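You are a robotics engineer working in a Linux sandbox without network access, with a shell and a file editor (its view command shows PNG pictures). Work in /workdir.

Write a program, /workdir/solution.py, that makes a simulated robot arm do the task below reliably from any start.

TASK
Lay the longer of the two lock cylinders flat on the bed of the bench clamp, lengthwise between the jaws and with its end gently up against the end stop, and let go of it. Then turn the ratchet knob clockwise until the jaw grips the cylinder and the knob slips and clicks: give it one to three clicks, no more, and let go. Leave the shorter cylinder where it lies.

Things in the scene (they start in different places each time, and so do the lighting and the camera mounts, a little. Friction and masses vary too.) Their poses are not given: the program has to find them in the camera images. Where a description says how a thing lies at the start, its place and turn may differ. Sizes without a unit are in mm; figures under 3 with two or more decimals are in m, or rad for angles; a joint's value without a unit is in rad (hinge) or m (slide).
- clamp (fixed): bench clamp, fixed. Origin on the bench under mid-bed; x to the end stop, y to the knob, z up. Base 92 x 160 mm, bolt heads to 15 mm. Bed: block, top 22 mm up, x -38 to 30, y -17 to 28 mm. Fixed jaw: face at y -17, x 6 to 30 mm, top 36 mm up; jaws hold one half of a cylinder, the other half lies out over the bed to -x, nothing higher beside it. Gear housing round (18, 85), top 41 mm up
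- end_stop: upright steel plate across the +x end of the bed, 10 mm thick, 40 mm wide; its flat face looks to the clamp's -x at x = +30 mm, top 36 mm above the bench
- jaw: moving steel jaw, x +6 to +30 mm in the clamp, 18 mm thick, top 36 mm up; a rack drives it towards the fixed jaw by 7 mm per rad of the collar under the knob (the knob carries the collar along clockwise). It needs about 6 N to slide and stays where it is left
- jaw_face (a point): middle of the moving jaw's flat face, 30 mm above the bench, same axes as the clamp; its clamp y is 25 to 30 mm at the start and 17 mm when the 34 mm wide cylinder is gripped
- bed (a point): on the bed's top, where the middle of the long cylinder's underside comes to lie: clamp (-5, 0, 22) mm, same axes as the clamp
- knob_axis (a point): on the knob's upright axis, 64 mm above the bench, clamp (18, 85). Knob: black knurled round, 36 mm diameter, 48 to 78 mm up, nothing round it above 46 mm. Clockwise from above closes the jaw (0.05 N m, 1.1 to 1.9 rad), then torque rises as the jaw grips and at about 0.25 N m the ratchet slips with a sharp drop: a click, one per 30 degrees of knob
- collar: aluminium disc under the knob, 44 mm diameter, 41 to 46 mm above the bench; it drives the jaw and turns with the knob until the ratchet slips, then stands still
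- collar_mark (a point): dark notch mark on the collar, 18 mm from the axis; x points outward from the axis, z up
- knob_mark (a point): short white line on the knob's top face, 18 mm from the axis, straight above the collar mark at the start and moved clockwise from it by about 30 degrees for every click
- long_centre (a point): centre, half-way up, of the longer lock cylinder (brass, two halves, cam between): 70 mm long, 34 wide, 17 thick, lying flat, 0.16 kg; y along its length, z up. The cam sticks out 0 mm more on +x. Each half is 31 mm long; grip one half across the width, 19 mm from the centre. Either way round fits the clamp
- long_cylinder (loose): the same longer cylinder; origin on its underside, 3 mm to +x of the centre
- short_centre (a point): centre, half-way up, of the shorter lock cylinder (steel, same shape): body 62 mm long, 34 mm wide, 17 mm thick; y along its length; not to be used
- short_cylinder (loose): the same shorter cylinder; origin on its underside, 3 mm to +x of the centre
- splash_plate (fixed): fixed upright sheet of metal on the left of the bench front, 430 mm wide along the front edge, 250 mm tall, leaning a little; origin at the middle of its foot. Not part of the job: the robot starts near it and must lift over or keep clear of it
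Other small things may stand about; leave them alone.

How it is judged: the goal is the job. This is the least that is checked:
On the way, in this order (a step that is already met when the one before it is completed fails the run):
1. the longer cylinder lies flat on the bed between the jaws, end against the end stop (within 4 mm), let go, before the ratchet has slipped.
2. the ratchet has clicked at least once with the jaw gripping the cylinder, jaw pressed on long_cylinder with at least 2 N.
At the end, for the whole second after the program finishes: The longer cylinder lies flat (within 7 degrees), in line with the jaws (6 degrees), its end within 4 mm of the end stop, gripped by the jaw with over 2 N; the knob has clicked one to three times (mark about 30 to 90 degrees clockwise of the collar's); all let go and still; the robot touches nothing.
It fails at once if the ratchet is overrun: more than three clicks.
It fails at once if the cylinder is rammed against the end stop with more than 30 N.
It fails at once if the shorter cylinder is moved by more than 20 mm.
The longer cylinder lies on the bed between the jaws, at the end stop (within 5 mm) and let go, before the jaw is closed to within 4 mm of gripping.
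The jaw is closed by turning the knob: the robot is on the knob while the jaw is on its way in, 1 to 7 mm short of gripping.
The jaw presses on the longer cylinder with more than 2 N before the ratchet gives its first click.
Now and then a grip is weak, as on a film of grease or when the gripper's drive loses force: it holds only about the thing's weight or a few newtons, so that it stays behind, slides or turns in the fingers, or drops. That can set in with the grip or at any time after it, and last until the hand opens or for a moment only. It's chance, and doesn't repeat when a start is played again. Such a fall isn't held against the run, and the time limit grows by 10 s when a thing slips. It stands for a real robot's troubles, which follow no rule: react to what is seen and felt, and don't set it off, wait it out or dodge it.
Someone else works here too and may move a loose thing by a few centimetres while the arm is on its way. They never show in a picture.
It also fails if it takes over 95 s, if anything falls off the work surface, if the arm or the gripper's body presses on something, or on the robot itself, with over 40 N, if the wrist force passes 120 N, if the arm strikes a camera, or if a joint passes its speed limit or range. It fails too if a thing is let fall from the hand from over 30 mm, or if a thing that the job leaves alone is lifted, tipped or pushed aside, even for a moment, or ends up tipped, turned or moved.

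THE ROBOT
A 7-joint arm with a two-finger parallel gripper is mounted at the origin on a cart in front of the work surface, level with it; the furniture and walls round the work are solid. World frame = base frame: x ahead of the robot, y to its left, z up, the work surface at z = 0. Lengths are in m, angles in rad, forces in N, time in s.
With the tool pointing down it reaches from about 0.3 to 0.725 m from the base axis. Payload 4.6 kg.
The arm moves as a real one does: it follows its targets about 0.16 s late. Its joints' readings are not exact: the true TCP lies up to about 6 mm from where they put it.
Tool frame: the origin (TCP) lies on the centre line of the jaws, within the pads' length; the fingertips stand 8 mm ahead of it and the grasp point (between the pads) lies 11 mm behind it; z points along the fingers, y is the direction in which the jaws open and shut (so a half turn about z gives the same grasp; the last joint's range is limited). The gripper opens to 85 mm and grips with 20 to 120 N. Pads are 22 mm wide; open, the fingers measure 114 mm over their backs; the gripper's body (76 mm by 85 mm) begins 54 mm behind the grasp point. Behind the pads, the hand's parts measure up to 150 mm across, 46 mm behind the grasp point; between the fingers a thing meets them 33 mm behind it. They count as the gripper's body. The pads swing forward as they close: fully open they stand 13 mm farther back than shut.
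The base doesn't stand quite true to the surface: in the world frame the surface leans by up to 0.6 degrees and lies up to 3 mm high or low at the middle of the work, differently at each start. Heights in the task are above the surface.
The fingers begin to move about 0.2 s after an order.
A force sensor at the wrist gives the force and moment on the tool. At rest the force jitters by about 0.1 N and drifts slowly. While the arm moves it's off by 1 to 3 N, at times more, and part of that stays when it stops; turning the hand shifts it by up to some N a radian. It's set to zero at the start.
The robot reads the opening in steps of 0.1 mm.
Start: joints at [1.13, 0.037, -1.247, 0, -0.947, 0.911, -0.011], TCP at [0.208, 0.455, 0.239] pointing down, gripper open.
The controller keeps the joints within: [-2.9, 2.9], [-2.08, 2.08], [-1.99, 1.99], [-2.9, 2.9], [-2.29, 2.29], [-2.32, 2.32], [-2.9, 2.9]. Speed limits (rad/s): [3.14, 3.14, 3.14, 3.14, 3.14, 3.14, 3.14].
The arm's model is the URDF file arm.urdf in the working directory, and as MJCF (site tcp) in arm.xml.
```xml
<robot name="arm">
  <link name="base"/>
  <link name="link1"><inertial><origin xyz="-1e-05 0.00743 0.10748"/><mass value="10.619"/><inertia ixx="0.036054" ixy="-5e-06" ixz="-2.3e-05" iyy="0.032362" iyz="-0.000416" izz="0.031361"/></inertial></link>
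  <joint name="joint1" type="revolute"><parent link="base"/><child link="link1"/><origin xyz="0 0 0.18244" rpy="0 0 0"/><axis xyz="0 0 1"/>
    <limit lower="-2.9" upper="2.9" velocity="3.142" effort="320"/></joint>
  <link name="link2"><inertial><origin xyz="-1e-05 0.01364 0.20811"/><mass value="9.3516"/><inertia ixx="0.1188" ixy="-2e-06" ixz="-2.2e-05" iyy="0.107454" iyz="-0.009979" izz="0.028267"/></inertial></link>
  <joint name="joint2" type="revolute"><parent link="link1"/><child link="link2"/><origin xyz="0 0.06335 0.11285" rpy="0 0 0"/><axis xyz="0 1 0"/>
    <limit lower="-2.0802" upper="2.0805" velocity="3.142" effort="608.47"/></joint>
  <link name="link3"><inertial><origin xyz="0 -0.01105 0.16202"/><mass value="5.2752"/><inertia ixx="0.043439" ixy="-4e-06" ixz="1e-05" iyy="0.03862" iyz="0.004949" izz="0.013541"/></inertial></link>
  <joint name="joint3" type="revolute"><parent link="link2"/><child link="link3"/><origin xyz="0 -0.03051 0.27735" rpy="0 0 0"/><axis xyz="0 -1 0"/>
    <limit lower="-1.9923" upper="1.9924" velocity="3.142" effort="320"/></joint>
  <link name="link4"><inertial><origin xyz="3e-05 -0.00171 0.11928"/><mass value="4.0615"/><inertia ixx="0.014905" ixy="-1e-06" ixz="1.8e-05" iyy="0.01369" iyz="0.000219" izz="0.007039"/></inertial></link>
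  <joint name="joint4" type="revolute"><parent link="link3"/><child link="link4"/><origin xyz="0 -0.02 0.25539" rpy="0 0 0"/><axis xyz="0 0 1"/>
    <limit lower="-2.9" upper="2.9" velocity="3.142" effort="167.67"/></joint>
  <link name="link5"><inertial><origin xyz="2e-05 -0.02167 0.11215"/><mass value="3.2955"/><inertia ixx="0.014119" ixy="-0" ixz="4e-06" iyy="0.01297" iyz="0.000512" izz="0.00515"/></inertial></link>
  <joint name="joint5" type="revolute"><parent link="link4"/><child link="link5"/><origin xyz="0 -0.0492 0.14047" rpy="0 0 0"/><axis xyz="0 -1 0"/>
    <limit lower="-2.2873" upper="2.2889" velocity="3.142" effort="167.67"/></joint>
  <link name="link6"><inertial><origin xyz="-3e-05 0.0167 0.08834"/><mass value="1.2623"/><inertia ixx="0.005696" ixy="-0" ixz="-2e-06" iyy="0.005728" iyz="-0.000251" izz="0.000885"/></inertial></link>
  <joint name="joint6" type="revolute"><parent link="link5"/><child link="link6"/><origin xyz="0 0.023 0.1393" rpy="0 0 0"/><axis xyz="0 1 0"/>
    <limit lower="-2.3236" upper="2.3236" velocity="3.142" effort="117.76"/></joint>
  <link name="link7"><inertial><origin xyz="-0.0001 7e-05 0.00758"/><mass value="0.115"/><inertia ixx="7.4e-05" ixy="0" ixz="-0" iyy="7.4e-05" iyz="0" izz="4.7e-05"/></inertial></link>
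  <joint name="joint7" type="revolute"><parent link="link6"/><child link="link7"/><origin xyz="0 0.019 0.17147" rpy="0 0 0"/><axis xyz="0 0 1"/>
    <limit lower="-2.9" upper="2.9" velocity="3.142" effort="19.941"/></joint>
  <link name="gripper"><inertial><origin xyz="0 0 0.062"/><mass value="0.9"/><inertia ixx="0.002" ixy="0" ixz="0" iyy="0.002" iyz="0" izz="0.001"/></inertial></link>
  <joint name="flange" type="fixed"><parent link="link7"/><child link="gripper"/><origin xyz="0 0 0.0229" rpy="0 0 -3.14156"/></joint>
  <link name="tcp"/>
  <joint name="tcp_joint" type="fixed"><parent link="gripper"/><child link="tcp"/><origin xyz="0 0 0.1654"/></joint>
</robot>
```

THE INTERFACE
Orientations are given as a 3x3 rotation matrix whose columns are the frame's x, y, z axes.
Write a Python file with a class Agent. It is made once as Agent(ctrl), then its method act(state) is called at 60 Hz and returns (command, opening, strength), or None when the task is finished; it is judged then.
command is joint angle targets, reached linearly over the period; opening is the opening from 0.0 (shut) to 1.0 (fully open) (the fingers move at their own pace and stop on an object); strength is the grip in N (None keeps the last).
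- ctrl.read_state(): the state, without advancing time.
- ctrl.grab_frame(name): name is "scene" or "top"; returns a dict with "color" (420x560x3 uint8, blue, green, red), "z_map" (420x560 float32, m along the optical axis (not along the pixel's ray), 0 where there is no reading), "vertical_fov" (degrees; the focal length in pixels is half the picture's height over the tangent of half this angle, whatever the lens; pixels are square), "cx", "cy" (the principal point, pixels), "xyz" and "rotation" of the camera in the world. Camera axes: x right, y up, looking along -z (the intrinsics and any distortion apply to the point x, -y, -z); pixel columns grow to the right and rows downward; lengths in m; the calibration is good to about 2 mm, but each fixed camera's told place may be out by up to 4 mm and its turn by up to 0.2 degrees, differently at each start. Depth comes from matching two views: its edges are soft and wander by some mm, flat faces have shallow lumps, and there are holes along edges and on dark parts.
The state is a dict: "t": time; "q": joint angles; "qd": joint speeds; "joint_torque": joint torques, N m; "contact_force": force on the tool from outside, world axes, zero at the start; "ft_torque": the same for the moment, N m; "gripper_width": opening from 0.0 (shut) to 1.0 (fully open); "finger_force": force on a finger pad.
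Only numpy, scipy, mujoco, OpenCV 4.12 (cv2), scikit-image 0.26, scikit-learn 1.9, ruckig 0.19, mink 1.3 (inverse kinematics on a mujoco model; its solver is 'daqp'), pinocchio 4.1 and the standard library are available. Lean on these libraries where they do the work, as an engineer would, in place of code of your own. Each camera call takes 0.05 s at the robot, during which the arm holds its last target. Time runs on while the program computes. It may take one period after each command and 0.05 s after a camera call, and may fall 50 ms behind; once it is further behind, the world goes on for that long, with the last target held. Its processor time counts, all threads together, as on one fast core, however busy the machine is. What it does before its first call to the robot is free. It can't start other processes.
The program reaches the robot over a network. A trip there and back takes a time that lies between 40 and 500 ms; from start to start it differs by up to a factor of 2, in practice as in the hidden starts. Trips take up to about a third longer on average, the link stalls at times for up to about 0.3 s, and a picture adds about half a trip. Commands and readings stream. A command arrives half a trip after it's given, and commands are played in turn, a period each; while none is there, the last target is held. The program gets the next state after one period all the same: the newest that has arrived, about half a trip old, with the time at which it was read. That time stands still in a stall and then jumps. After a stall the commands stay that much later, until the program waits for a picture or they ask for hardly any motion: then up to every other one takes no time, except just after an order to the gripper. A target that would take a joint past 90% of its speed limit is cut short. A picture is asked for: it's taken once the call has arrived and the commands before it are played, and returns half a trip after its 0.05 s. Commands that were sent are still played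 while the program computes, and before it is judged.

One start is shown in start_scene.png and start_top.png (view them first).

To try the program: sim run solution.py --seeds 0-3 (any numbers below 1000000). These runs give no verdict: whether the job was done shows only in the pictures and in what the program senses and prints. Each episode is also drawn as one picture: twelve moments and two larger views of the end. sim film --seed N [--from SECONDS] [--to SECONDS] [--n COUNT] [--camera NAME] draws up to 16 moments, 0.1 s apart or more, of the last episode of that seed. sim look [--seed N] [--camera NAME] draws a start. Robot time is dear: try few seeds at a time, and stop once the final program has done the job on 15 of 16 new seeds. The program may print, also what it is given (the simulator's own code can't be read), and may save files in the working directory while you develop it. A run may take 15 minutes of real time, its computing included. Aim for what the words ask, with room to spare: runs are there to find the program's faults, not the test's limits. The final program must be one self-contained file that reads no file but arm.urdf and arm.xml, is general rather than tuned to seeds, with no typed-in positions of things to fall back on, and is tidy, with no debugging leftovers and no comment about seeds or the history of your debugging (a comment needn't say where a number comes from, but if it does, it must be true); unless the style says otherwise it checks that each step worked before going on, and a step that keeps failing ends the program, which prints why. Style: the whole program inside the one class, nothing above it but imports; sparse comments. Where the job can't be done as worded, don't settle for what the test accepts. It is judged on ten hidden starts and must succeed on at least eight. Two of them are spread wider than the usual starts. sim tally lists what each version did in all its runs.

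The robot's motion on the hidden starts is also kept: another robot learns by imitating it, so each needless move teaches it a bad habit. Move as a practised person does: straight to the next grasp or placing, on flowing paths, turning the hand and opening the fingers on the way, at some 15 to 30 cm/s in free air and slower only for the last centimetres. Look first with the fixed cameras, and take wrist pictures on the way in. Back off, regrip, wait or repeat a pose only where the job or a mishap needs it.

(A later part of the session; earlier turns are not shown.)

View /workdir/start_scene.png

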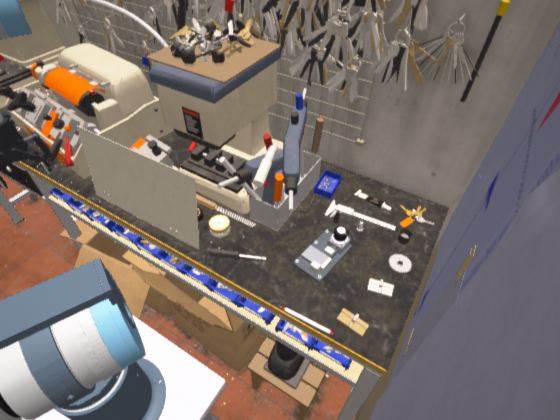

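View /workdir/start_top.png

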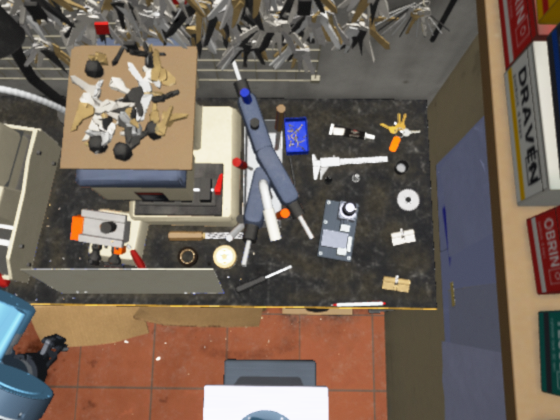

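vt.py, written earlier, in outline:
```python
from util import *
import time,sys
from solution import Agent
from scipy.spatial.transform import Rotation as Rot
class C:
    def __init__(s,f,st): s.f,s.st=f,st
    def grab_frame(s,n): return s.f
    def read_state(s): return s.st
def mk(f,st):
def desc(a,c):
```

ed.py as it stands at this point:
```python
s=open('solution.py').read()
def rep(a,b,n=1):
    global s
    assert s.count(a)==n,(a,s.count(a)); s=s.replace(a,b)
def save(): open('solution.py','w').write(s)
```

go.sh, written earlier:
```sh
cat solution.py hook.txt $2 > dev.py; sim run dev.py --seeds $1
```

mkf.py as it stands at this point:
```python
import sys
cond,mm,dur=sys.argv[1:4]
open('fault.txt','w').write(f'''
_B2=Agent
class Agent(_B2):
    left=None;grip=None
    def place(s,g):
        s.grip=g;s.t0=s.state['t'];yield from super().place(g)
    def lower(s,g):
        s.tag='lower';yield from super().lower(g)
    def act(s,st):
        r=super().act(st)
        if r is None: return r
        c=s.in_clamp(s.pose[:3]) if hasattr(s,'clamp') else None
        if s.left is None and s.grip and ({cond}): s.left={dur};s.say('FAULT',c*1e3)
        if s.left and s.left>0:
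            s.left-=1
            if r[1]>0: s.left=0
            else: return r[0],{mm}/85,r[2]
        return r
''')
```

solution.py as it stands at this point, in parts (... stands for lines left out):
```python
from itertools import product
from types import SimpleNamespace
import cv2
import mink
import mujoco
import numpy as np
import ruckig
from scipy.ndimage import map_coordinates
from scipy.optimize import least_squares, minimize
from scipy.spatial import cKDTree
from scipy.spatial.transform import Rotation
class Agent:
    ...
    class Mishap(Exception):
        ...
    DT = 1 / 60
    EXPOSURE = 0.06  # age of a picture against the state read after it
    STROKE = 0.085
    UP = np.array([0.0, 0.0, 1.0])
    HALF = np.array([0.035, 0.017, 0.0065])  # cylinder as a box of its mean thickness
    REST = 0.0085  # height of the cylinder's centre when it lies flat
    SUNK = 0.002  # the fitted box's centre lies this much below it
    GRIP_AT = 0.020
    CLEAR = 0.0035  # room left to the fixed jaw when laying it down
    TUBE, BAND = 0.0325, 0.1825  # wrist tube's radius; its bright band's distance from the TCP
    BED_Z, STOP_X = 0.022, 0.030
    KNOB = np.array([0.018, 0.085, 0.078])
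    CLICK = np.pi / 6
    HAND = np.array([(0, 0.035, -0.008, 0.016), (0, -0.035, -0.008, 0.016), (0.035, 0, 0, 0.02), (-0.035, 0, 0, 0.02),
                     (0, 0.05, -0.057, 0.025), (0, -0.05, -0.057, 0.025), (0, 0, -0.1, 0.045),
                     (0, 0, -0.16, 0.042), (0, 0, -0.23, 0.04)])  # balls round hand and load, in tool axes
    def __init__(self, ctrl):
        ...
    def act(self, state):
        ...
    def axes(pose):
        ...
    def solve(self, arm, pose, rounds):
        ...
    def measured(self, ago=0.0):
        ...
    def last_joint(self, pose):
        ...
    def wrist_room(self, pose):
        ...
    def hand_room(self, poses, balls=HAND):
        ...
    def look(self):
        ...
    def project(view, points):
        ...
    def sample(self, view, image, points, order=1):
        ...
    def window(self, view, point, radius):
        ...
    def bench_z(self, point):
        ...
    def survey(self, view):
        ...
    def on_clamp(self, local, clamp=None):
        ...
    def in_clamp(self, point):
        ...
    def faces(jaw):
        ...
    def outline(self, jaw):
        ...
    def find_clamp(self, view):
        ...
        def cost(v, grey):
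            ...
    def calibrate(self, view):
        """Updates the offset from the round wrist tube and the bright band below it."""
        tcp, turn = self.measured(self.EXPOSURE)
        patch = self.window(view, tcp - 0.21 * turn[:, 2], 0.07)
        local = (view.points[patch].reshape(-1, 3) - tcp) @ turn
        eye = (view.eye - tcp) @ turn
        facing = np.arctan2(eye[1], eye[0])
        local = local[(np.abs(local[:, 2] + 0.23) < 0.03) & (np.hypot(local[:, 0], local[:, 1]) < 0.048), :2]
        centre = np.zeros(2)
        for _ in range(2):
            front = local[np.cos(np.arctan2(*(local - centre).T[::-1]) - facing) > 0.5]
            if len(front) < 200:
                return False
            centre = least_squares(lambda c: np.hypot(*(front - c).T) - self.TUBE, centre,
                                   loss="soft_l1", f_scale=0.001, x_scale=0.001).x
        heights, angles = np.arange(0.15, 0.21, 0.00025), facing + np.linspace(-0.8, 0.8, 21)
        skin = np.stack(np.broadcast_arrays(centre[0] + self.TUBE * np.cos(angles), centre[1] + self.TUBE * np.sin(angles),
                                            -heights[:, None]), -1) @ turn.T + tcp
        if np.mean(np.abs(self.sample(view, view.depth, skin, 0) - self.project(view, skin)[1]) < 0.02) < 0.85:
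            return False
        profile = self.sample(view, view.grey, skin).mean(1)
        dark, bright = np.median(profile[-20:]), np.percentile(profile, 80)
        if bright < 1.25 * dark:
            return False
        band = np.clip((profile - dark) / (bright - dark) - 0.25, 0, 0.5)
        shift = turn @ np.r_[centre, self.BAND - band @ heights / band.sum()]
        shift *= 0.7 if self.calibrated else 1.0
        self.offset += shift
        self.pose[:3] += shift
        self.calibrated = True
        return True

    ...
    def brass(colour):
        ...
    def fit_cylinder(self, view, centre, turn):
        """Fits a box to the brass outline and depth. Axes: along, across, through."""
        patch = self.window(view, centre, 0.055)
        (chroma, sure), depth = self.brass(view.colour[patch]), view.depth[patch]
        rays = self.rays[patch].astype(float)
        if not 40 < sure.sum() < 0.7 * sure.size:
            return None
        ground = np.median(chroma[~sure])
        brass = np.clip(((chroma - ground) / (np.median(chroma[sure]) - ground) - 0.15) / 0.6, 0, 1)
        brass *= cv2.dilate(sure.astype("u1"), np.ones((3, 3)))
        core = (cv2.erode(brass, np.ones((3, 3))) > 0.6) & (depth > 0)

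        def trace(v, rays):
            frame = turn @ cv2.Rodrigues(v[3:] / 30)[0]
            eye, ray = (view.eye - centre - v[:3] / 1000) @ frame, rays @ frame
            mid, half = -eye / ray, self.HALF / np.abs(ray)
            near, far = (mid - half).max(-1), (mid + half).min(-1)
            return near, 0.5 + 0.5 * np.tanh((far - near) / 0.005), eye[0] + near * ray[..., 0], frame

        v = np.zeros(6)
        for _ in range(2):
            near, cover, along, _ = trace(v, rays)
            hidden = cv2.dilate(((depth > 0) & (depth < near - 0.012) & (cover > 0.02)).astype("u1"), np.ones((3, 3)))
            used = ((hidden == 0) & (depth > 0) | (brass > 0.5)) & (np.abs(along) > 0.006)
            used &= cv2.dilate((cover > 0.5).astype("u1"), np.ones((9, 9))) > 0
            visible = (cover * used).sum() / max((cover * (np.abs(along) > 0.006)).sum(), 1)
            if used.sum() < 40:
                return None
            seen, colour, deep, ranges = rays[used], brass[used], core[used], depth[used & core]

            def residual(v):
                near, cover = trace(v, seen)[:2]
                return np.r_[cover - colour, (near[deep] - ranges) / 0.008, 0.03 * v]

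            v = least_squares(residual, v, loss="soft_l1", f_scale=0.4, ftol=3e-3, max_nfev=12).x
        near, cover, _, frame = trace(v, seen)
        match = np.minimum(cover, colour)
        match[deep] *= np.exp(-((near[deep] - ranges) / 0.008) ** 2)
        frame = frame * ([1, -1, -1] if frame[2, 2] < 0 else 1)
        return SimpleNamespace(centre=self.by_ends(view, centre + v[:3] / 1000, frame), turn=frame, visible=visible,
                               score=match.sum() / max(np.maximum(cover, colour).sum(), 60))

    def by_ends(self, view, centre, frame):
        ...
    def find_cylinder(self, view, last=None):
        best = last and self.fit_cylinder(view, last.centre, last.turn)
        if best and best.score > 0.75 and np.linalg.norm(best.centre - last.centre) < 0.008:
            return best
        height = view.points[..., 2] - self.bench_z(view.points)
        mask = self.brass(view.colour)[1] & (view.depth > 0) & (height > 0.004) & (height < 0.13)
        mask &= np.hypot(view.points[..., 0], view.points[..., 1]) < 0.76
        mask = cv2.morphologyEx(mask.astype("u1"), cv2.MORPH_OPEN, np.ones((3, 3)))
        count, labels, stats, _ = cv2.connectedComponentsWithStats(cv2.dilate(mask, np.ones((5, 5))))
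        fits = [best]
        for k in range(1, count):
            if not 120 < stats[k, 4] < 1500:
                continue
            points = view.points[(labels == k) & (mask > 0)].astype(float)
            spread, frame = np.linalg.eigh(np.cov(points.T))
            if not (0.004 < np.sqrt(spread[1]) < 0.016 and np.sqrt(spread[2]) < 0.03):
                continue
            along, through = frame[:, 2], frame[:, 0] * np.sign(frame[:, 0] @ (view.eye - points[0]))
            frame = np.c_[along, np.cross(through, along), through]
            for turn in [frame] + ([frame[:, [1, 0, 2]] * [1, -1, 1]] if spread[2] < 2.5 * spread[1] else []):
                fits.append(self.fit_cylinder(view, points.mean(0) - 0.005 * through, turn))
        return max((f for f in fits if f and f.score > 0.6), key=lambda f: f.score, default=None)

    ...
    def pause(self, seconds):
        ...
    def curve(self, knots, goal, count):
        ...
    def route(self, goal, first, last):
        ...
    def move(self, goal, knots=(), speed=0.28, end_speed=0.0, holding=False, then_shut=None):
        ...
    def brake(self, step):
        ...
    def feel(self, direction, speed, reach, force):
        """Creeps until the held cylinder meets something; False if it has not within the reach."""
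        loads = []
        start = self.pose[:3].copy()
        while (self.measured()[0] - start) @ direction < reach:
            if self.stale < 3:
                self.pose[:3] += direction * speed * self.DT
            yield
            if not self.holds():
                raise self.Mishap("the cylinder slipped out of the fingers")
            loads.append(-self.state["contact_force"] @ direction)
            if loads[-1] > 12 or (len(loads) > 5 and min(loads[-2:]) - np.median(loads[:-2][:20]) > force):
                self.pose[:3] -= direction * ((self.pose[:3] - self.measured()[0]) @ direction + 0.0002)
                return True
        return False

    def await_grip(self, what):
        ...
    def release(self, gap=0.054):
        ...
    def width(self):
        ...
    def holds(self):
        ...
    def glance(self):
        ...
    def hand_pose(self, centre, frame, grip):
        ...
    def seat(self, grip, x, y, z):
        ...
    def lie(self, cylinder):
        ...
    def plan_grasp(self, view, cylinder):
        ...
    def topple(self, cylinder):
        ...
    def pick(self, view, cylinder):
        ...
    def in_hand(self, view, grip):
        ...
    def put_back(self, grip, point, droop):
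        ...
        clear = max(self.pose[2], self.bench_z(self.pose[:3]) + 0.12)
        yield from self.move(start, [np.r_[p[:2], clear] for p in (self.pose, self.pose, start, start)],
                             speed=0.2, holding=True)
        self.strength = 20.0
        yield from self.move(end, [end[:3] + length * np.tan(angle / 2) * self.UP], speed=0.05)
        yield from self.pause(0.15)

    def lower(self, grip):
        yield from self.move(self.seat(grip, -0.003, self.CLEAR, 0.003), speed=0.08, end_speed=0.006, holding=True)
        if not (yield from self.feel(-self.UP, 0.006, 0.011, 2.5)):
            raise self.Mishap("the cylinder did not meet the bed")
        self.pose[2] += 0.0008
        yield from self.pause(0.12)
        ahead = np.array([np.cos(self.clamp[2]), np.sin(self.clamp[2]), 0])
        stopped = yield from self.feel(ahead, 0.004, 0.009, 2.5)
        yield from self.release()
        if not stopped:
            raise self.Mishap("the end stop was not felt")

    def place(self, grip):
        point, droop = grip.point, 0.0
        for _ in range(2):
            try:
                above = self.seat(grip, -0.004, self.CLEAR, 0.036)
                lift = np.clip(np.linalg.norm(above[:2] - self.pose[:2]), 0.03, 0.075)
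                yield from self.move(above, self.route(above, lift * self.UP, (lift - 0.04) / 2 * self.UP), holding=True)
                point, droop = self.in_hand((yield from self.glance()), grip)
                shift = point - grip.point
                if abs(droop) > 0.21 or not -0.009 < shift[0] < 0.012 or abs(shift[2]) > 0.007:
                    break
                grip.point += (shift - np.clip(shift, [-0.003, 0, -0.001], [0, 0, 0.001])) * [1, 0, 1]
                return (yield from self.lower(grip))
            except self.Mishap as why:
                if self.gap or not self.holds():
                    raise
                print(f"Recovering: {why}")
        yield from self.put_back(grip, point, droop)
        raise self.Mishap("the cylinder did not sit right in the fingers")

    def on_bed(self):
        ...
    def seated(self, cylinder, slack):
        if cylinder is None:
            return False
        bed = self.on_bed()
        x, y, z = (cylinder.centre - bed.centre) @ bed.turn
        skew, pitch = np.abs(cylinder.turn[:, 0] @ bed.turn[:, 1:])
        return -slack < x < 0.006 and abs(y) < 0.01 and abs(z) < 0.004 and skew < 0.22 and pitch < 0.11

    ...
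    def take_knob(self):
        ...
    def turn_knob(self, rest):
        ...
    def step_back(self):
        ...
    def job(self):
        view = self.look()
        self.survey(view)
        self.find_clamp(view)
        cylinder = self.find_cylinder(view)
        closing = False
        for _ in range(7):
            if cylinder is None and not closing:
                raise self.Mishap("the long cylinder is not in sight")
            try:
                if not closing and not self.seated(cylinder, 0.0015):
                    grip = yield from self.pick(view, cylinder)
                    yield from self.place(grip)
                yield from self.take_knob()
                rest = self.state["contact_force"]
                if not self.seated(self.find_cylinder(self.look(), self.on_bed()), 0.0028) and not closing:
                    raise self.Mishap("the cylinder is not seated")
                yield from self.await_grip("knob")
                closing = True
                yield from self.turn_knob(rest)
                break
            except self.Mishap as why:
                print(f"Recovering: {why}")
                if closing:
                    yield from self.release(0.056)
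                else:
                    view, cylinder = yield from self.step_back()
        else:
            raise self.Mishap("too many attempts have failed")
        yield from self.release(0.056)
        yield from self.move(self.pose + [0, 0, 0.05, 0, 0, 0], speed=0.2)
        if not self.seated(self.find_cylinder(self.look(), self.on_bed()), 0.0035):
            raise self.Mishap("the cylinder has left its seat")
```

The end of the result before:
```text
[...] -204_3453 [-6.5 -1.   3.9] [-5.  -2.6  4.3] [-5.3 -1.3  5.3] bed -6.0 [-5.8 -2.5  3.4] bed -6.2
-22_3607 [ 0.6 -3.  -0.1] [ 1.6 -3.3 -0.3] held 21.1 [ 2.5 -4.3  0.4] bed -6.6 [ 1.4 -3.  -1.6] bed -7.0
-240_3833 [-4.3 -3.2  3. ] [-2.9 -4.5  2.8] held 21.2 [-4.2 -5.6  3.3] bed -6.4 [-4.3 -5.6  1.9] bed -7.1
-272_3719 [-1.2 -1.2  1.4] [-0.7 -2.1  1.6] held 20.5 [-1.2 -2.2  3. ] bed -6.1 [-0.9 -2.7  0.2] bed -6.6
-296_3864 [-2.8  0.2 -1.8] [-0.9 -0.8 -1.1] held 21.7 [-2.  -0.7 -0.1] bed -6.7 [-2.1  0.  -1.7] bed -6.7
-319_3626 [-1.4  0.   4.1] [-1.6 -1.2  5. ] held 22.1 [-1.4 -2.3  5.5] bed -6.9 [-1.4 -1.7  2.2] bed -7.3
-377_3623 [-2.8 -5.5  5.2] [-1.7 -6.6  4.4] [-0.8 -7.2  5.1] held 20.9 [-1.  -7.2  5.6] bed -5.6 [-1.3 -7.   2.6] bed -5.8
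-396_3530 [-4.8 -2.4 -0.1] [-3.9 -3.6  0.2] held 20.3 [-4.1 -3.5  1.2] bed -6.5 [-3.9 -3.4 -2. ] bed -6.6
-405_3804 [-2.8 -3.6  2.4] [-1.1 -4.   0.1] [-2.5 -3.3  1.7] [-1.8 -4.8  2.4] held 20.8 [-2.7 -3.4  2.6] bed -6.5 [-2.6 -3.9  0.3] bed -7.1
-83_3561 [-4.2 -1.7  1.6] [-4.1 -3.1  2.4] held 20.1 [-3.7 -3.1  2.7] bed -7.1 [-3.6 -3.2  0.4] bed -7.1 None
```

```bash
cd /workdir; python - <<'E'
from vt import *
for k in('-83_3561','-200_3590'):
    log,pics=pickle.load(open(f'data/run_{k}.pkl','rb'))
    a=mk(pics[1]['scene'],pics[0]['st']);v=a.look();a.survey(v);a.find_clamp(v);a.ctrl.f=pics[-2]['scene'];w=a.look();c=a.find_cylinder(w,a.on_bed());print(a.in_clamp(c.centre)*1e3)
    xs=np.arange(-.05,.05,.0005);P=a.on_clamp(np.stack(np.broadcast_arrays(xs[:,None],np.linspace(-.013,-.003,5),.0355),-1))
    for im in(w.grey,a.brass(w.colour)[0]): print(a.sample(w,im,P).mean(1)[np.r_[10:32:2,148:186:2]].round())
    print(xs[np.r_[10:32:2,148:186:2]]*1e3)
log,pics=pickle.load(open(f'data/run_-204_3453.pkl','rb'))
a=mk(pics[0]['scene'],pics[0]['st']);v=a.look();a.survey(v);a.find_clamp(v);a.ctrl.f=pics[2]['scene'];w=a.look();c=a.find_cylinder(w);print(desc(a,c))
E
```

```text
[-5.8022 -0.1396 29.3077]
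[ 62.  73.  87. 109. 135. 156. 168. 176. 179. 179. 178. 177. 176. 174. 169. 166. 170. 180. 190. 198. 205. 207. 207. 206. 203. 192. 174. 154. 132. 113.]
[  4.   6.  12.  23.  39.  51.  59.  63.  66.  66.  67.  65.  64.  61.  53.  40.  22.   6.  -6. -12. -15. -16. -17. -17. -16. -16. -15. -13. -11.  -9.]
[-45. -44. -43. -42. -41. -40. -39. -38. -37. -36. -35.  24.  25.  26.  27.  28.  29.  30.  31.  32.  33.  34.  35.  36.  37.  38.  39.  40.  41.  42.]
[-6.2286 -0.0211 28.3585]
[ 59.  68.  80.  96. 120. 144. 160. 169. 176. 178. 179. 178. 179. 179. 175. 168. 163. 174. 186. 196. 204. 211. 213. 213. 210. 193. 173. 151. 127. 104.]
[  5.   8.  13.  21.  33.  46.  53.  57.  60.  62.  62.  61.  59.  57.  49.  36.  23.   8.  -7. -17. -18. -18. -19. -19. -19. -19. -20. -19. -17. -15.]
[-45. -44. -43. -42. -41. -40. -39. -38. -37. -36. -35.  24.  25.  26.  27.  28.  29.  30.  31.  32.  33.  34.  35.  36.  37.  38.  39.  40.  41.  42.]
(array([537.4, 212.8,  14.1]), 'h', np.float64(11.1), array([94.5, -7.2, 37.5]), np.float64(0.8), np.float64(0.83))
```

```bash
cd /workdir; python - <<'E'
from vt import *
orig=Agent.fit_cylinder
def f(s,v,c,t):
    r=orig(s,v,c,t)
    if r and r.score>.5: print('   ',desc(s,r))
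    return r
Agent.fit_cylinder=f
for fn in sorted(glob.glob('data/run_*')):
    log,pics=pickle.load(open(fn,'rb'));print(fn)
    a=mk(pics[0]['scene'],pics[0]['st']);v=a.look();a.survey(v);a.find_cylinder(v)
E
```

```text
data/run_-12_3535.pkl
    (array([542.3, 211.3,  18.1]), 'h', np.float64(9.1), array([91., -4., 39.]), np.float64(0.82), np.float64(0.89))
    (array([ 600. , -359.8,   14.1]), 'h', np.float64(7.1), array([ 95.8,   0.9, -16.6]), np.float64(0.85), np.float64(0.98))
data/run_-131_3662.pkl
    (array([541.5, 208.8,  12.8]), 'h', np.float64(9.1), array([94.5, -6.7, 37.2]), np.float64(0.78), np.float64(0.9))
    (array([541.6, 208.5,  12.8]), 'h', np.float64(9.1), array([94.3, -6.5, 36.8]), np.float64(0.77), np.float64(0.89))
    (array([ 447.4, -308.2,    9.4]), 'h', np.float64(6.8), array([122.7,  -0.3, -14.9]), np.float64(0.88), np.float64(0.96))
data/run_-135_3611.pkl
    (array([543.1, 212.4,   6.1]), 'h', np.float64(9.7), array([92. , -4.8, 36.7]), np.float64(0.77), np.float64(0.9))
    (array([ 528.4, -324.1,    6.9]), 'h', np.float64(7.1), array([113.7,   1.2, -16.9]), np.float64(0.9), np.float64(0.95))
data/run_-200_3590.pkl
    (array([530.2, 211.7,  16.3]), 'h', np.float64(14.0), array([95.5, -3.8,  5.7]), np.float64(0.63), np.float64(0.79))
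    (array([ 478.6, -384.3,    4.7]), 'h', np.float64(6.6), array([-109.8,    0.3,   21.9]), np.float64(0.92), np.float64(0.96))
data/run_-204_3453.pkl
    (array([537.8, 212.1,  13. ]), 'h', np.float64(10.0), array([92.5, -5.5, 38.3]), np.float64(0.81), np.float64(0.84))
    (array([ 523.8, -389.3,   10. ]), 'h', np.float64(6.3), array([-106.6,    0. ,   19.3]), np.float64(0.9), np.float64(0.95))
data/run_-22_3607.pkl
    (array([ 511.5, -381.1,    4.4]), 'h', np.float64(6.8), array([ 92.8,  -1.7, -18. ]), np.float64(0.91), np.float64(0.95))
data/run_-240_3833.pkl
    (array([540.8, 210.8,  17.1]), 'h', np.float64(10.4), array([90.8, -3.5, 37.8]), np.float64(0.78), np.float64(0.9))
    (array([469.8,  95.4,  33.1]), 'h', np.float64(27.3), array([126.7,  -3.2,   7.3]), np.float64(0.5), np.float64(0.94))
    (array([ 474.2, -323.6,    8.3]), 'h', np.float64(6.2), array([-92.6,   0.8,  15.9]), np.float64(0.9), np.float64(0.96))
data/run_-272_3719.pkl
    (array([542.3, 213.6,   8. ]), 'h', np.float64(11.2), array([93.1, -5.6, 35.4]), np.float64(0.76), np.float64(0.9))
    (array([542.2, 213.6,   8. ]), 'h', np.float64(11.2), array([93.3, -5.7, 35.8]), np.float64(0.76), np.float64(0.89))
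    (array([ 437.7, -340.1,    2.2]), 'h', np.float64(6.9), array([103.8,  -0.9, -17.8]), np.float64(0.91), np.float64(0.96))
data/run_-296_3864.pkl
    (array([542.3, 218. ,   9.4]), 'h', np.float64(10.3), array([92.5, -6.8, 37.9]), np.float64(0.75), np.float64(0.9))
    (array([469.8, 106.8,  23.9]), 'h', np.float64(26.2), array([134.9,   0.5,   2.7]), np.float64(0.55), np.float64(0.86))
    (array([ 559.7, -365.5,   -1.4]), 'h', np.float64(5.5), array([-100.8,    0.5,   19.4]), np.float64(0.91), np.float64(0.94))
data/run_-319_3626.pkl
    (array([543.7, 211.1,  14.9]), 'h', np.float64(9.1), array([-89.1,   5. , -39.8]), np.float64(0.79), np.float64(0.8))
    (array([ 415.4, -277.9,   10.1]), 'h', np.float64(6.4), array([ 94.1,   0.9, -14.9]), np.float64(0.91), np.float64(0.96))
data/run_-377_3623.pkl
    (array([ 477.7, -357.8,   10.2]), 'h', np.float64(6.2), array([-103.9,   -0.2,   15.8]), np.float64(0.92), np.float64(0.95))
data/run_-396_3530.pkl
    (array([538.6, 208.2,   4. ]), 'h', np.float64(9.8), array([92. , -4.4, 37.2]), np.float64(0.85), np.float64(0.82))
    (array([456. ,  60.5,  19.8]), 'h', np.float64(25.2), array([136.7,  -1.7,   9.4]), np.float64(0.52), np.float64(0.86))
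    (array([ 447. , -373.6,    3.4]), 'h', np.float64(7.1), array([107.9,   0.3, -15. ]), np.float64(0.91), np.float64(0.96))
data/run_-405_3804.pkl
    (array([541.2, 212.1,  14.1]), 'h', np.float64(10.1), array([93.3, -5.8, 34.5]), np.float64(0.78), np.float64(0.88))
    (array([ 555.3, -391.7,    4.4]), 'h', np.float64(5.9), array([103.8,  -0.4, -18.9]), np.float64(0.9), np.float64(0.95))
data/run_-83_3561.pkl
    (array([540.6, 211.9,   9.9]), 'h', np.float64(8.1), array([90.1, -2.7, 41.4]), np.float64(0.78), np.float64(0.89))
    (array([ 419.1, -269.1,   10.9]), 'h', np.float64(6.9), array([108.7,  -0.4, -17.4]), np.float64(0.9), np.float64(0.97))
```

```bash
cd /workdir; python - <<'E'
from ed import *
rep('''        mask &= np.hypot(view.points[..., 0], view.points[..., 1]) < 0.76
''','''        mask &= np.hypot(view.points[..., 0], view.points[..., 1]) < 0.8
        mask &= view.points[..., 1] < self.clamp[1] + 0.16  # the open bench ends just left of the clamp
''')
rep('''    def lower(self, grip):
        yield from self.move(self.seat(grip, -0.003, self.CLEAR, 0.003), speed=0.08, end_speed=0.006, holding=True)
        if not (yield from self.feel(-self.UP, 0.006, 0.011, 2.5)):
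            raise self.Mishap("the cylinder did not meet the bed")
        self.pose[2] += 0.0008
''','''    def lower(self, grip, short):
        goal = self.seat(grip, -short, self.CLEAR, 0.003)
        yield from self.move(goal, speed=0.08, end_speed=0.006, holding=True)
        landed = yield from self.feel(-self.UP, 0.006, 0.011, 2.5)
        if not landed or self.pose[2] > goal[2] + 0.002:
            raise self.Mishap("the cylinder did not come down on the bed")
        self.pose[2] += 0.0006
''')
rep("self.feel(ahead, 0.004, 0.009, 2.5)","self.feel(ahead, 0.004, short + 0.005, 2.5)")
rep("@ direction + 0.0002)","@ direction + 0.0004)")
rep('''        for _ in range(2):
            try:
                above''','''        for short in (0.003, 0.006):
            try:
                above''')
rep("self.lower(grip))","self.lower(grip, short))")
rep("grip.point += (shift - np.clip(shift, [-0.003, 0, -0.001], [0, 0, 0.001])) * [1, 0, 1]","grip.point = grip.point + shift * [1, 0, abs(shift[2]) > 0.003]")
rep("self.seated(cylinder, 0.0015)","self.seated(cylinder, 0.0025)");rep("self.on_bed()), 0.0035)","self.on_bed()), 0.004)");rep("self.on_bed()), 0.0028)","self.on_bed()), 0.0037)")
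rep("-slack < x < 0.006","-slack < x < 0.004")
save()
E
sed -i "s/def lower(s,g):/def lower(s,*g):/; s/super().lower(g)/super().lower(*g)/" mkf.py
python mkf.py "st['t']>s.t0+.5" 34.0 3; bash go.sh 14 fault.txt | grep -v drawn
python mkf.py "st['t']>s.t0+.5" 33.7 14; bash go.sh 15 fault.txt | grep -v drawn
python mkf.py "c[0]<40 and st['t']>s.t0+.5" 34.3 25; bash go.sh 16 fault.txt | grep -v drawn
```

```text
seed 14: ran (18.01 s, 0.14 s of it while the program computed)
  peaks (forces smoothed over 0.04 s; joint_speed as a share of its limit): {'wrist_N': 17.68, 'joint_speed': 0.38}
  printed:
    0.13 clamp [ 481.2 -175.7  281.4] jaw 26.4
    0.13 cyl [ 601.6 -356.5    8.7] [-95.2  -0.3  17. ] 0.85 0.97 clampframe [200.9  82.5   6.3]
    0.13 grasp [ 603.4 -336.6   14.1   84.8   12.    -0. ] 0.06 q7 -1.99 room 0.021
    4.35 cal True [-2.8 -0.2  2.7]
    4.35 cyl [ 602.2 -356.3    8.6] [-93.    1.1  10.8] 0.82 0.96 clampframe [200.8  83.1   6.1]
    4.35 grasp [ 603.2 -336.3   14.1   87.    12.     0. ] 0.06 q7 -2.03 room 0.021
    5.82 shut 31.9 43.1 [-1.5  2.6 13.7]
    6.33 FAULT [164.8  77.   64. ]
    7.85 cal True [-1.9 -1.   3.2]
    7.85 cyl [ 483.8 -166.9   63.8] [101.8  -5.  -16.9] 0.82 0.66 clampframe [-8.2  4.3 62.5]
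    7.85 inhand [-0.5  0.   3.5] 5
    9.14 feel True 8.3 [-27.4   3.7  38.3]
    9.97 feel True 1.9 [-25.5   3.3  39.5]
    12.17 cyl [ 481.6 -168.9   29.7] [-81.6  -1.6  16.9] 0.89 0.89 clampframe [-6.6  1.7 28.5]
    12.37 shut 34.5 47.2 [-4.3  1.7 16.9]
    15.37 knob 2 [17.6 85.2 62. ]
    16.68 cyl [ 479.3 -169.2   29.1] [-81.   -1.6  18.7] 0.85 0.9 clampframe [-6.8 -0.6 27.9]
    log -216_3620
1 run
seed 15: ran (17.52 s, 0.13 s of it while the program computed)
  peaks (forces smoothed over 0.04 s; joint_speed as a share of its limit): {'wrist_N': 22.47, 'joint_speed': 0.38}
  printed:
    0.12 clamp [ 517.  -180.1  255.3] jaw 27.0
    0.12 cyl [ 419.8 -280.6   -1.5] [ 91.2   0.4 -17.2] 0.9 0.97 clampframe [121.9 -68.5   6.5]
    0.12 grasp [ 419.4 -260.6    1.5   91.2    0.     0. ] 0.06 q7 -2.15 room 0.035
    3.73 cal True [-2.7 -4.2 -1.5]
    3.73 cyl [ 419.5 -280.7   -1.4] [ 91.6   1.5 -17.9] 0.91 0.95 clampframe [122.1 -68.7   6.6]
    3.73 grasp [ 418.9 -260.7    1.5   91.6    0.     0. ] 0.06 q7 -2.16 room 0.035
    5.12 shut 32.2 42.8 [-3.3  2.7 22.9]
    5.63 FAULT [ 83.9 -63.2  59.2]
    6.94 cal True [-2.3 -5.  -1.3]
    6.94 cyl [ 522.4 -174.4   58.3] [ 78.1  -3.  -15.7] 0.85 0.69 clampframe [-6.9  3.7 65.3]
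    6.94 inhand [ 1.2 -0.1 -0.4] 3
    8.29 feel True 7.8 [-29.2   3.6  32. ]
    9.52 feel True 3.5 [-25.7   3.5  33.1]
    11.70 cyl [ 523.4 -174.5   20.5] [-107.    -0.    12.7] 0.87 0.88 clampframe [-7.   4.8 27.5]
    11.90 shut 34.5 47.0 [-4.1  2.6 14.4]
    14.92 knob 2 [14.9 84.6 62. ]
    16.20 cyl [ 518.1 -173.2   21.3] [-106.6   -1.2   17.5] 0.88 0.86 clampframe [-6.9 -0.7 28.3]
    log -437_3712
1 run
seed 16: ran (22.15 s, 0.19 s of it while the program computed)
  peaks (forces smoothed over 0.04 s; joint_speed as a share of its limit): {'wrist_N': 16.3, 'joint_speed': 0.38}; upsets: ['long_cylinder was moved 20 mm at 3.5 s']
  printed:
    0.11 clamp [ 491.1 -183.5  265.2] jaw 26.6
    0.11 cyl [ 589.4 -331.1    7.4] [-103.     2.9   16. ] 0.88 0.96 clampframe [138.8 110.4   6.3]
    0.11 grasp [ 594.  -311.7   12.1   77.     8.    -0. ] 0.06 q7 -1.83 room 0.02
    4.38 cal True [-2.1 -1.6 -1.4]
    4.38 cyl [ 608.2 -335.3    7.3] [-104.1   -0.    20.3] 0.92 0.98 clampframe [141.4 129.4   6.2]
    4.38 grasp [ 613.1 -315.9   12.7   75.9   12.    -0. ] 0.06 q7 -1.8 room 0.039
    5.88 shut 31.8 43.4 [-1.6  2.5 14.4]
    6.39 FAULT [117.5 129.   62.5]
    Recovering: the cylinder slipped out of the fingers
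    7.87 cal True [-2.  -2.2 -1.8]
    7.87 cyl [ 605.4 -334.4    7.2] [-99.3   0.9  18.5] 0.89 0.95 clampframe [140.8 126.5   6.1]
    7.87 grasp [ 608.6 -314.7   12.7   80.7   12.     0. ] 0.06 q7 -1.89 room 0.042
    9.42 shut 31.8 43.2 [-1.3  4.4 15.5]
    11.54 cal True [-1.2 -2.1 -0.4]
    11.54 cyl [ 496.2 -176.9   68.9] [ 85.4  -0.1 -22.8] 0.86 0.74 clampframe [-7.   4.5 67.9]
    11.54 inhand [2.  0.1 0.7] 0
    12.73 feel True 7.3 [-30.    3.6  35.6]
    14.11 feel True 3.7 [-26.2   3.4  36.6]
    16.28 cyl [ 494.9 -177.3   29.3] [-93.6  -1.1  14. ] 0.89 0.89 clampframe [-6.5  3.3 28.2]
    16.47 shut 34.5 46.7 [-0.7  1.6 15. ]
    19.48 knob 2 [17.3 85.9 62.4]
    20.77 cyl [ 492.  -176.8   29.6] [-99.4   0.1  16.3] 0.83 0.89 clampframe [-6.8  0.3 28.6]
    log -275_3827
1 run
```

```bash
cd /workdir; python mkf.py "c[0]<.025 and st['t']>s.t0+.5" 34.3 25; bash go.sh 17 fault.txt | grep -v drawn
cat > f2.txt <<'E'
_B2=Agent
class Agent(_B2):
    done=False
    def plan_grasp(s,v,c):
        g=super().plan_grasp(v,c)
        if not s.done:
            ce,fr=s.lie(c);l=s.REAL;g.point[2]=.0025-s.REST+.007*np.cos(l)+.011*np.sin(l);g.turn=cv2.Rodrigues(np.array([0,l,0]))[0];g.pose=s.hand_pose(ce,g.frame,g)
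        return g
    REAL=.55
    def place(s,g):
        if not s.done:
            s.done=True;g.lean=-.15;g.turn=cv2.Rodrigues(np.array([0,g.lean,0]))[0]
        yield from super().place(g)
E
bash go.sh 15 f2.txt | grep -v drawn
sed 's/REAL=.55/REAL=.7/; s/s.done=True;.*/s.done=True;p=s.pose.copy();yield from s.move(p+[0,0,.09,0,0,0]);q=np.r_[.42,-.26,.11,np.pi,-.87,0];q[3]=0;q[4]=-.87;yield from s.move(q);q[2]=s.bench_z(q[:3])+.057;yield from s.move(q,speed=.05);yield from s.pause(.4);yield from s.release();yield from s.move(q+[-.03,0,.07,0,0,0]);yield from s.move(np.r_[.42,-.2,.13,1.57,0,0]);raise s.Mishap("stood")/' f2.txt > f3.txt; bash go.sh 10 f3.txt | grep -v drawn
```

```text
seed 17: ran (22.66 s, 0.26 s of it while the program computed)
  peaks (forces smoothed over 0.04 s; joint_speed as a share of its limit): {'wrist_N': 17.62, 'joint_speed': 0.38}
  printed:
    0.12 clamp [ 558.9 -219.2  265.5] jaw 28.8
    0.12 cyl [ 529.6 -378.6    4. ] [108.7  -0.6 -12. ] 0.87 0.98 clampframe [161.2 -16.6   6.4]
    0.12 grasp [ 523.2 -359.7    9.9  108.7   16.     0. ] 0.06 q7 -2.5 room 0.025
    4.28 cal True [ 0.7 -0.1  1.2]
    4.28 cyl [ 529.6 -378.4    4.2] [108.9  -2.  -12.6] 0.88 0.98 clampframe [161.  -16.7   6.6]
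    4.28 grasp [ 523.2 -359.5    9.9  108.9   16.     0. ] 0.06 q7 -2.5 room 0.026
    5.73 shut 31.8 43.7 [-1.6  1.3 10. ]
    6.68 FAULT [ 24.1  -5.2 100.5]
    7.64 cal True [ 0.5 -0.5  1.3]
    7.64 cyl [ 574.  -204.    30.3] [ 77.8  -8.3 -15.6] 0.87 0.73 clampframe [-16.3  13.9  31.3]
    Recovering: the cylinder slipped out of the fingers
    9.28 cal True [ 0.8 -0.5  0.5]
    9.28 cyl [ 574.3 -204.8   29.1] [-105.     3.5   18. ] 0.87 0.84 clampframe [-15.6  14.2  30.1]
    9.28 grasp [ 579.5 -185.5   32.1   75.     0.     0. ] 0.06 q7 -1.62 room 0.102
    11.11 shut 32.0 43.1 [-2.7  1.2 17.5]
    12.13 cal True [ 0.7 -0.7  0.9]
    12.13 cyl [ 565.6 -209.5   63.2] [86.8 -5.2 -2.7] 0.82 0.62 clampframe [-10.2   6.   64.2]
    12.13 inhand [-1.4  1.5  0.6] 5
    13.20 feel True 6.9 [-26.5   3.6  34. ]
    14.42 feel True 3.0 [-23.4   3.4  35.1]
    16.60 cyl [ 561.7 -213.6   28.2] [-94.   -0.3  16. ] 0.88 0.88 clampframe [-5.8  2.4 29.3]
    16.80 shut 34.5 46.6 [-0.3  6.3 13.9]
    20.02 knob 2 [15.6 85.6 62.4]
    21.32 cyl [ 559.6 -213.2   27.4] [-96.9  -0.5  18.1] 0.86 0.89 clampframe [-6.   0.3 28.4]
    log -188_3805
1 run
seed 15: ran (26.77 s, 0.24 s of it while the program computed)
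  peaks (forces smoothed over 0.04 s; joint_speed as a share of its limit): {'wrist_N': 23.57, 'joint_speed': 0.38}
  printed:
    0.12 clamp [ 517.  -180.1  255.3] jaw 27.0
    0.12 cyl [ 419.8 -280.6   -1.5] [ 91.2   0.4 -17.2] 0.9 0.97 clampframe [121.9 -68.5   6.5]
    0.12 grasp [ 419.4 -260.6    1.5   91.2    0.     0. ] 0.06 q7 -2.15 room 0.035
    3.88 cal True [-1.2 -5.3 -2.1]
    3.88 cyl [ 419.5 -280.7   -0.9] [ 92.2   0.1 -20.8] 0.92 0.95 clampframe [122.1 -68.8   7.1]
    3.88 grasp [ 418.7 -260.7    1.5   92.2    0.     0. ] 0.06 q7 -2.17 room 0.035
    5.28 shut 31.0 43.7 [-1.1  2.   9.3]
    7.61 cal True [-2.  -5.8 -1.8]
    7.61 cyl [ 520.5 -164.1   48.7] [ 79.2 -46.3 -25.3] 0.88 0.6 clampframe [-16.4  -0.7  55.6]
    7.61 inhand [-9.9 -2.2 10.6] 46
    Recovering: the cylinder did not sit right in the fingers
    12.51 cal True [-1.9 -5.8 -2.4]
    12.51 cyl [ 419.8 -280.5   -1.4] [ 91.4   1.  -14.3] 0.91 0.95 clampframe [121.8 -68.5   6.6]
    12.51 grasp [ 419.3 -260.5    1.5   91.5    0.     0. ] 0.06 q7 -2.15 room 0.035
    14.96 shut 32.2 42.5 [-3.5  2.4 23.9]
    16.53 cal True [-2.5 -5.9 -0.9]
    16.53 cyl [ 521.1 -174.6   58.6] [ 77.5  -1.5 -25. ] 0.83 0.72 clampframe [-6.4  2.5 65.5]
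    16.53 inhand [1.7 0.6 1.3] 2
    17.68 feel True 6.4 [-29.8   3.6  33.4]
    18.87 feel True 3.4 [-26.5   3.5  34.4]
    20.90 cyl [ 522.9 -174.6   21.3] [-103.9    0.5   12.9] 0.88 0.88 clampframe [-6.9  4.3 28.3]
    21.09 shut 34.6 47.0 [-2.8  3.1 15.3]
    24.10 knob 2 [16.4 85.3 62.2]
    25.39 cyl [ 518.5 -173.4   21.1] [-107.7   -1.9   16.7] 0.87 0.88 clampframe [-6.8 -0.3 28. ]
    log -437_3712
1 run
seed 10: ran (36.82 s, 0.2 s of it while the program computed)
  peaks (forces smoothed over 0.04 s; joint_speed as a share of its limit): {'wrist_N': 27.84, 'joint_speed': 0.89}
  printed:
    0.12 clamp [ 543.4 -192.   258.9] jaw 26.8
    0.12 cyl [ 415.4 -277.9   10.1] [ 94.1   0.9 -14.9] 0.91 0.96 clampframe [ 109.  -108.9    6.4]
    0.12 grasp [ 414.  -257.9   13.2   94.1    0.     0. ] 0.06 q7 -2.2 room 0.033
    4.08 cal True [-0.2 -1.5  3.1]
    4.08 cyl [ 416.  -277.9    9.9] [ 93.9   2.5 -14.9] 0.9 0.96 clampframe [ 109.  -108.3    6.2]
    4.08 grasp [ 414.7 -258.    13.2   93.9    0.     0. ] 0.06 q7 -2.2 room 0.033
    5.80 shut 30.4 44.1 [-0.8  0.1  4.4]
    Recovering: stood
    15.68 cal True [-1.  -1.   3.5]
    15.68 cyl [ 430.9 -259.    38.1] [ 27.3 -88.9 -43.9] 0.84 0.98 clampframe [ 87.5 -97.4  34.4]
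    Recovering: the cylinder was not lying flat
    19.46 cal True [-1.3 -1.   3.8]
    19.46 cyl [ 473.  -259.3   11.6] [-179.2    1.8    7.5] 0.86 0.67 clampframe [ 79.7 -56.    8.1]
    19.46 grasp [ 493.  -259.    13.     0.8    0.     0. ] 0.046 q7 -0.5 room 0.029
    21.16 cal True [-2.4 -1.4  4.5]
    21.16 cyl [ 474.5 -259.5    9.2] [-179.4   -1.8   11.8] 0.89 1.0 clampframe [ 79.5 -54.5   5.7]
    21.16 grasp [ 454.5 -259.7   13.     0.6    0.     0. ] 0.06 q7 -0.53 room 0.03
    22.82 shut 32.2 42.8 [-3.1  2.6 21.9]
    24.77 cal True [-1.7 -1.1  4.7]
    24.77 cyl [ 549.7 -185.3   69.1] [79.2 -2.1 20.1] 0.87 0.65 clampframe [-7.7  4.9 65.5]
    24.77 inhand [ 1.   1.9 -0.1] 2
    26.18 feel True 10.5 [-29.1   3.6  31.9]
    27.52 feel True 3.2 [-25.8   3.5  33.1]
    30.66 cyl [ 551.  -186.1   30.8] [-100.9    1.8  -20.4] 0.89 0.93 clampframe [-7.3  6.3 27.3]
    30.85 shut 34.6 43.6 [-7.8  9.7 24.3]
    34.04 knob 2 [14.8 84.5 62.4]
    35.40 cyl [ 547.1 -185.3   31.6] [-101.3    1.5  -20. ] 0.88 0.91 clampframe [-7.3  2.3 28.1]
    log -319_3626
1 run
```

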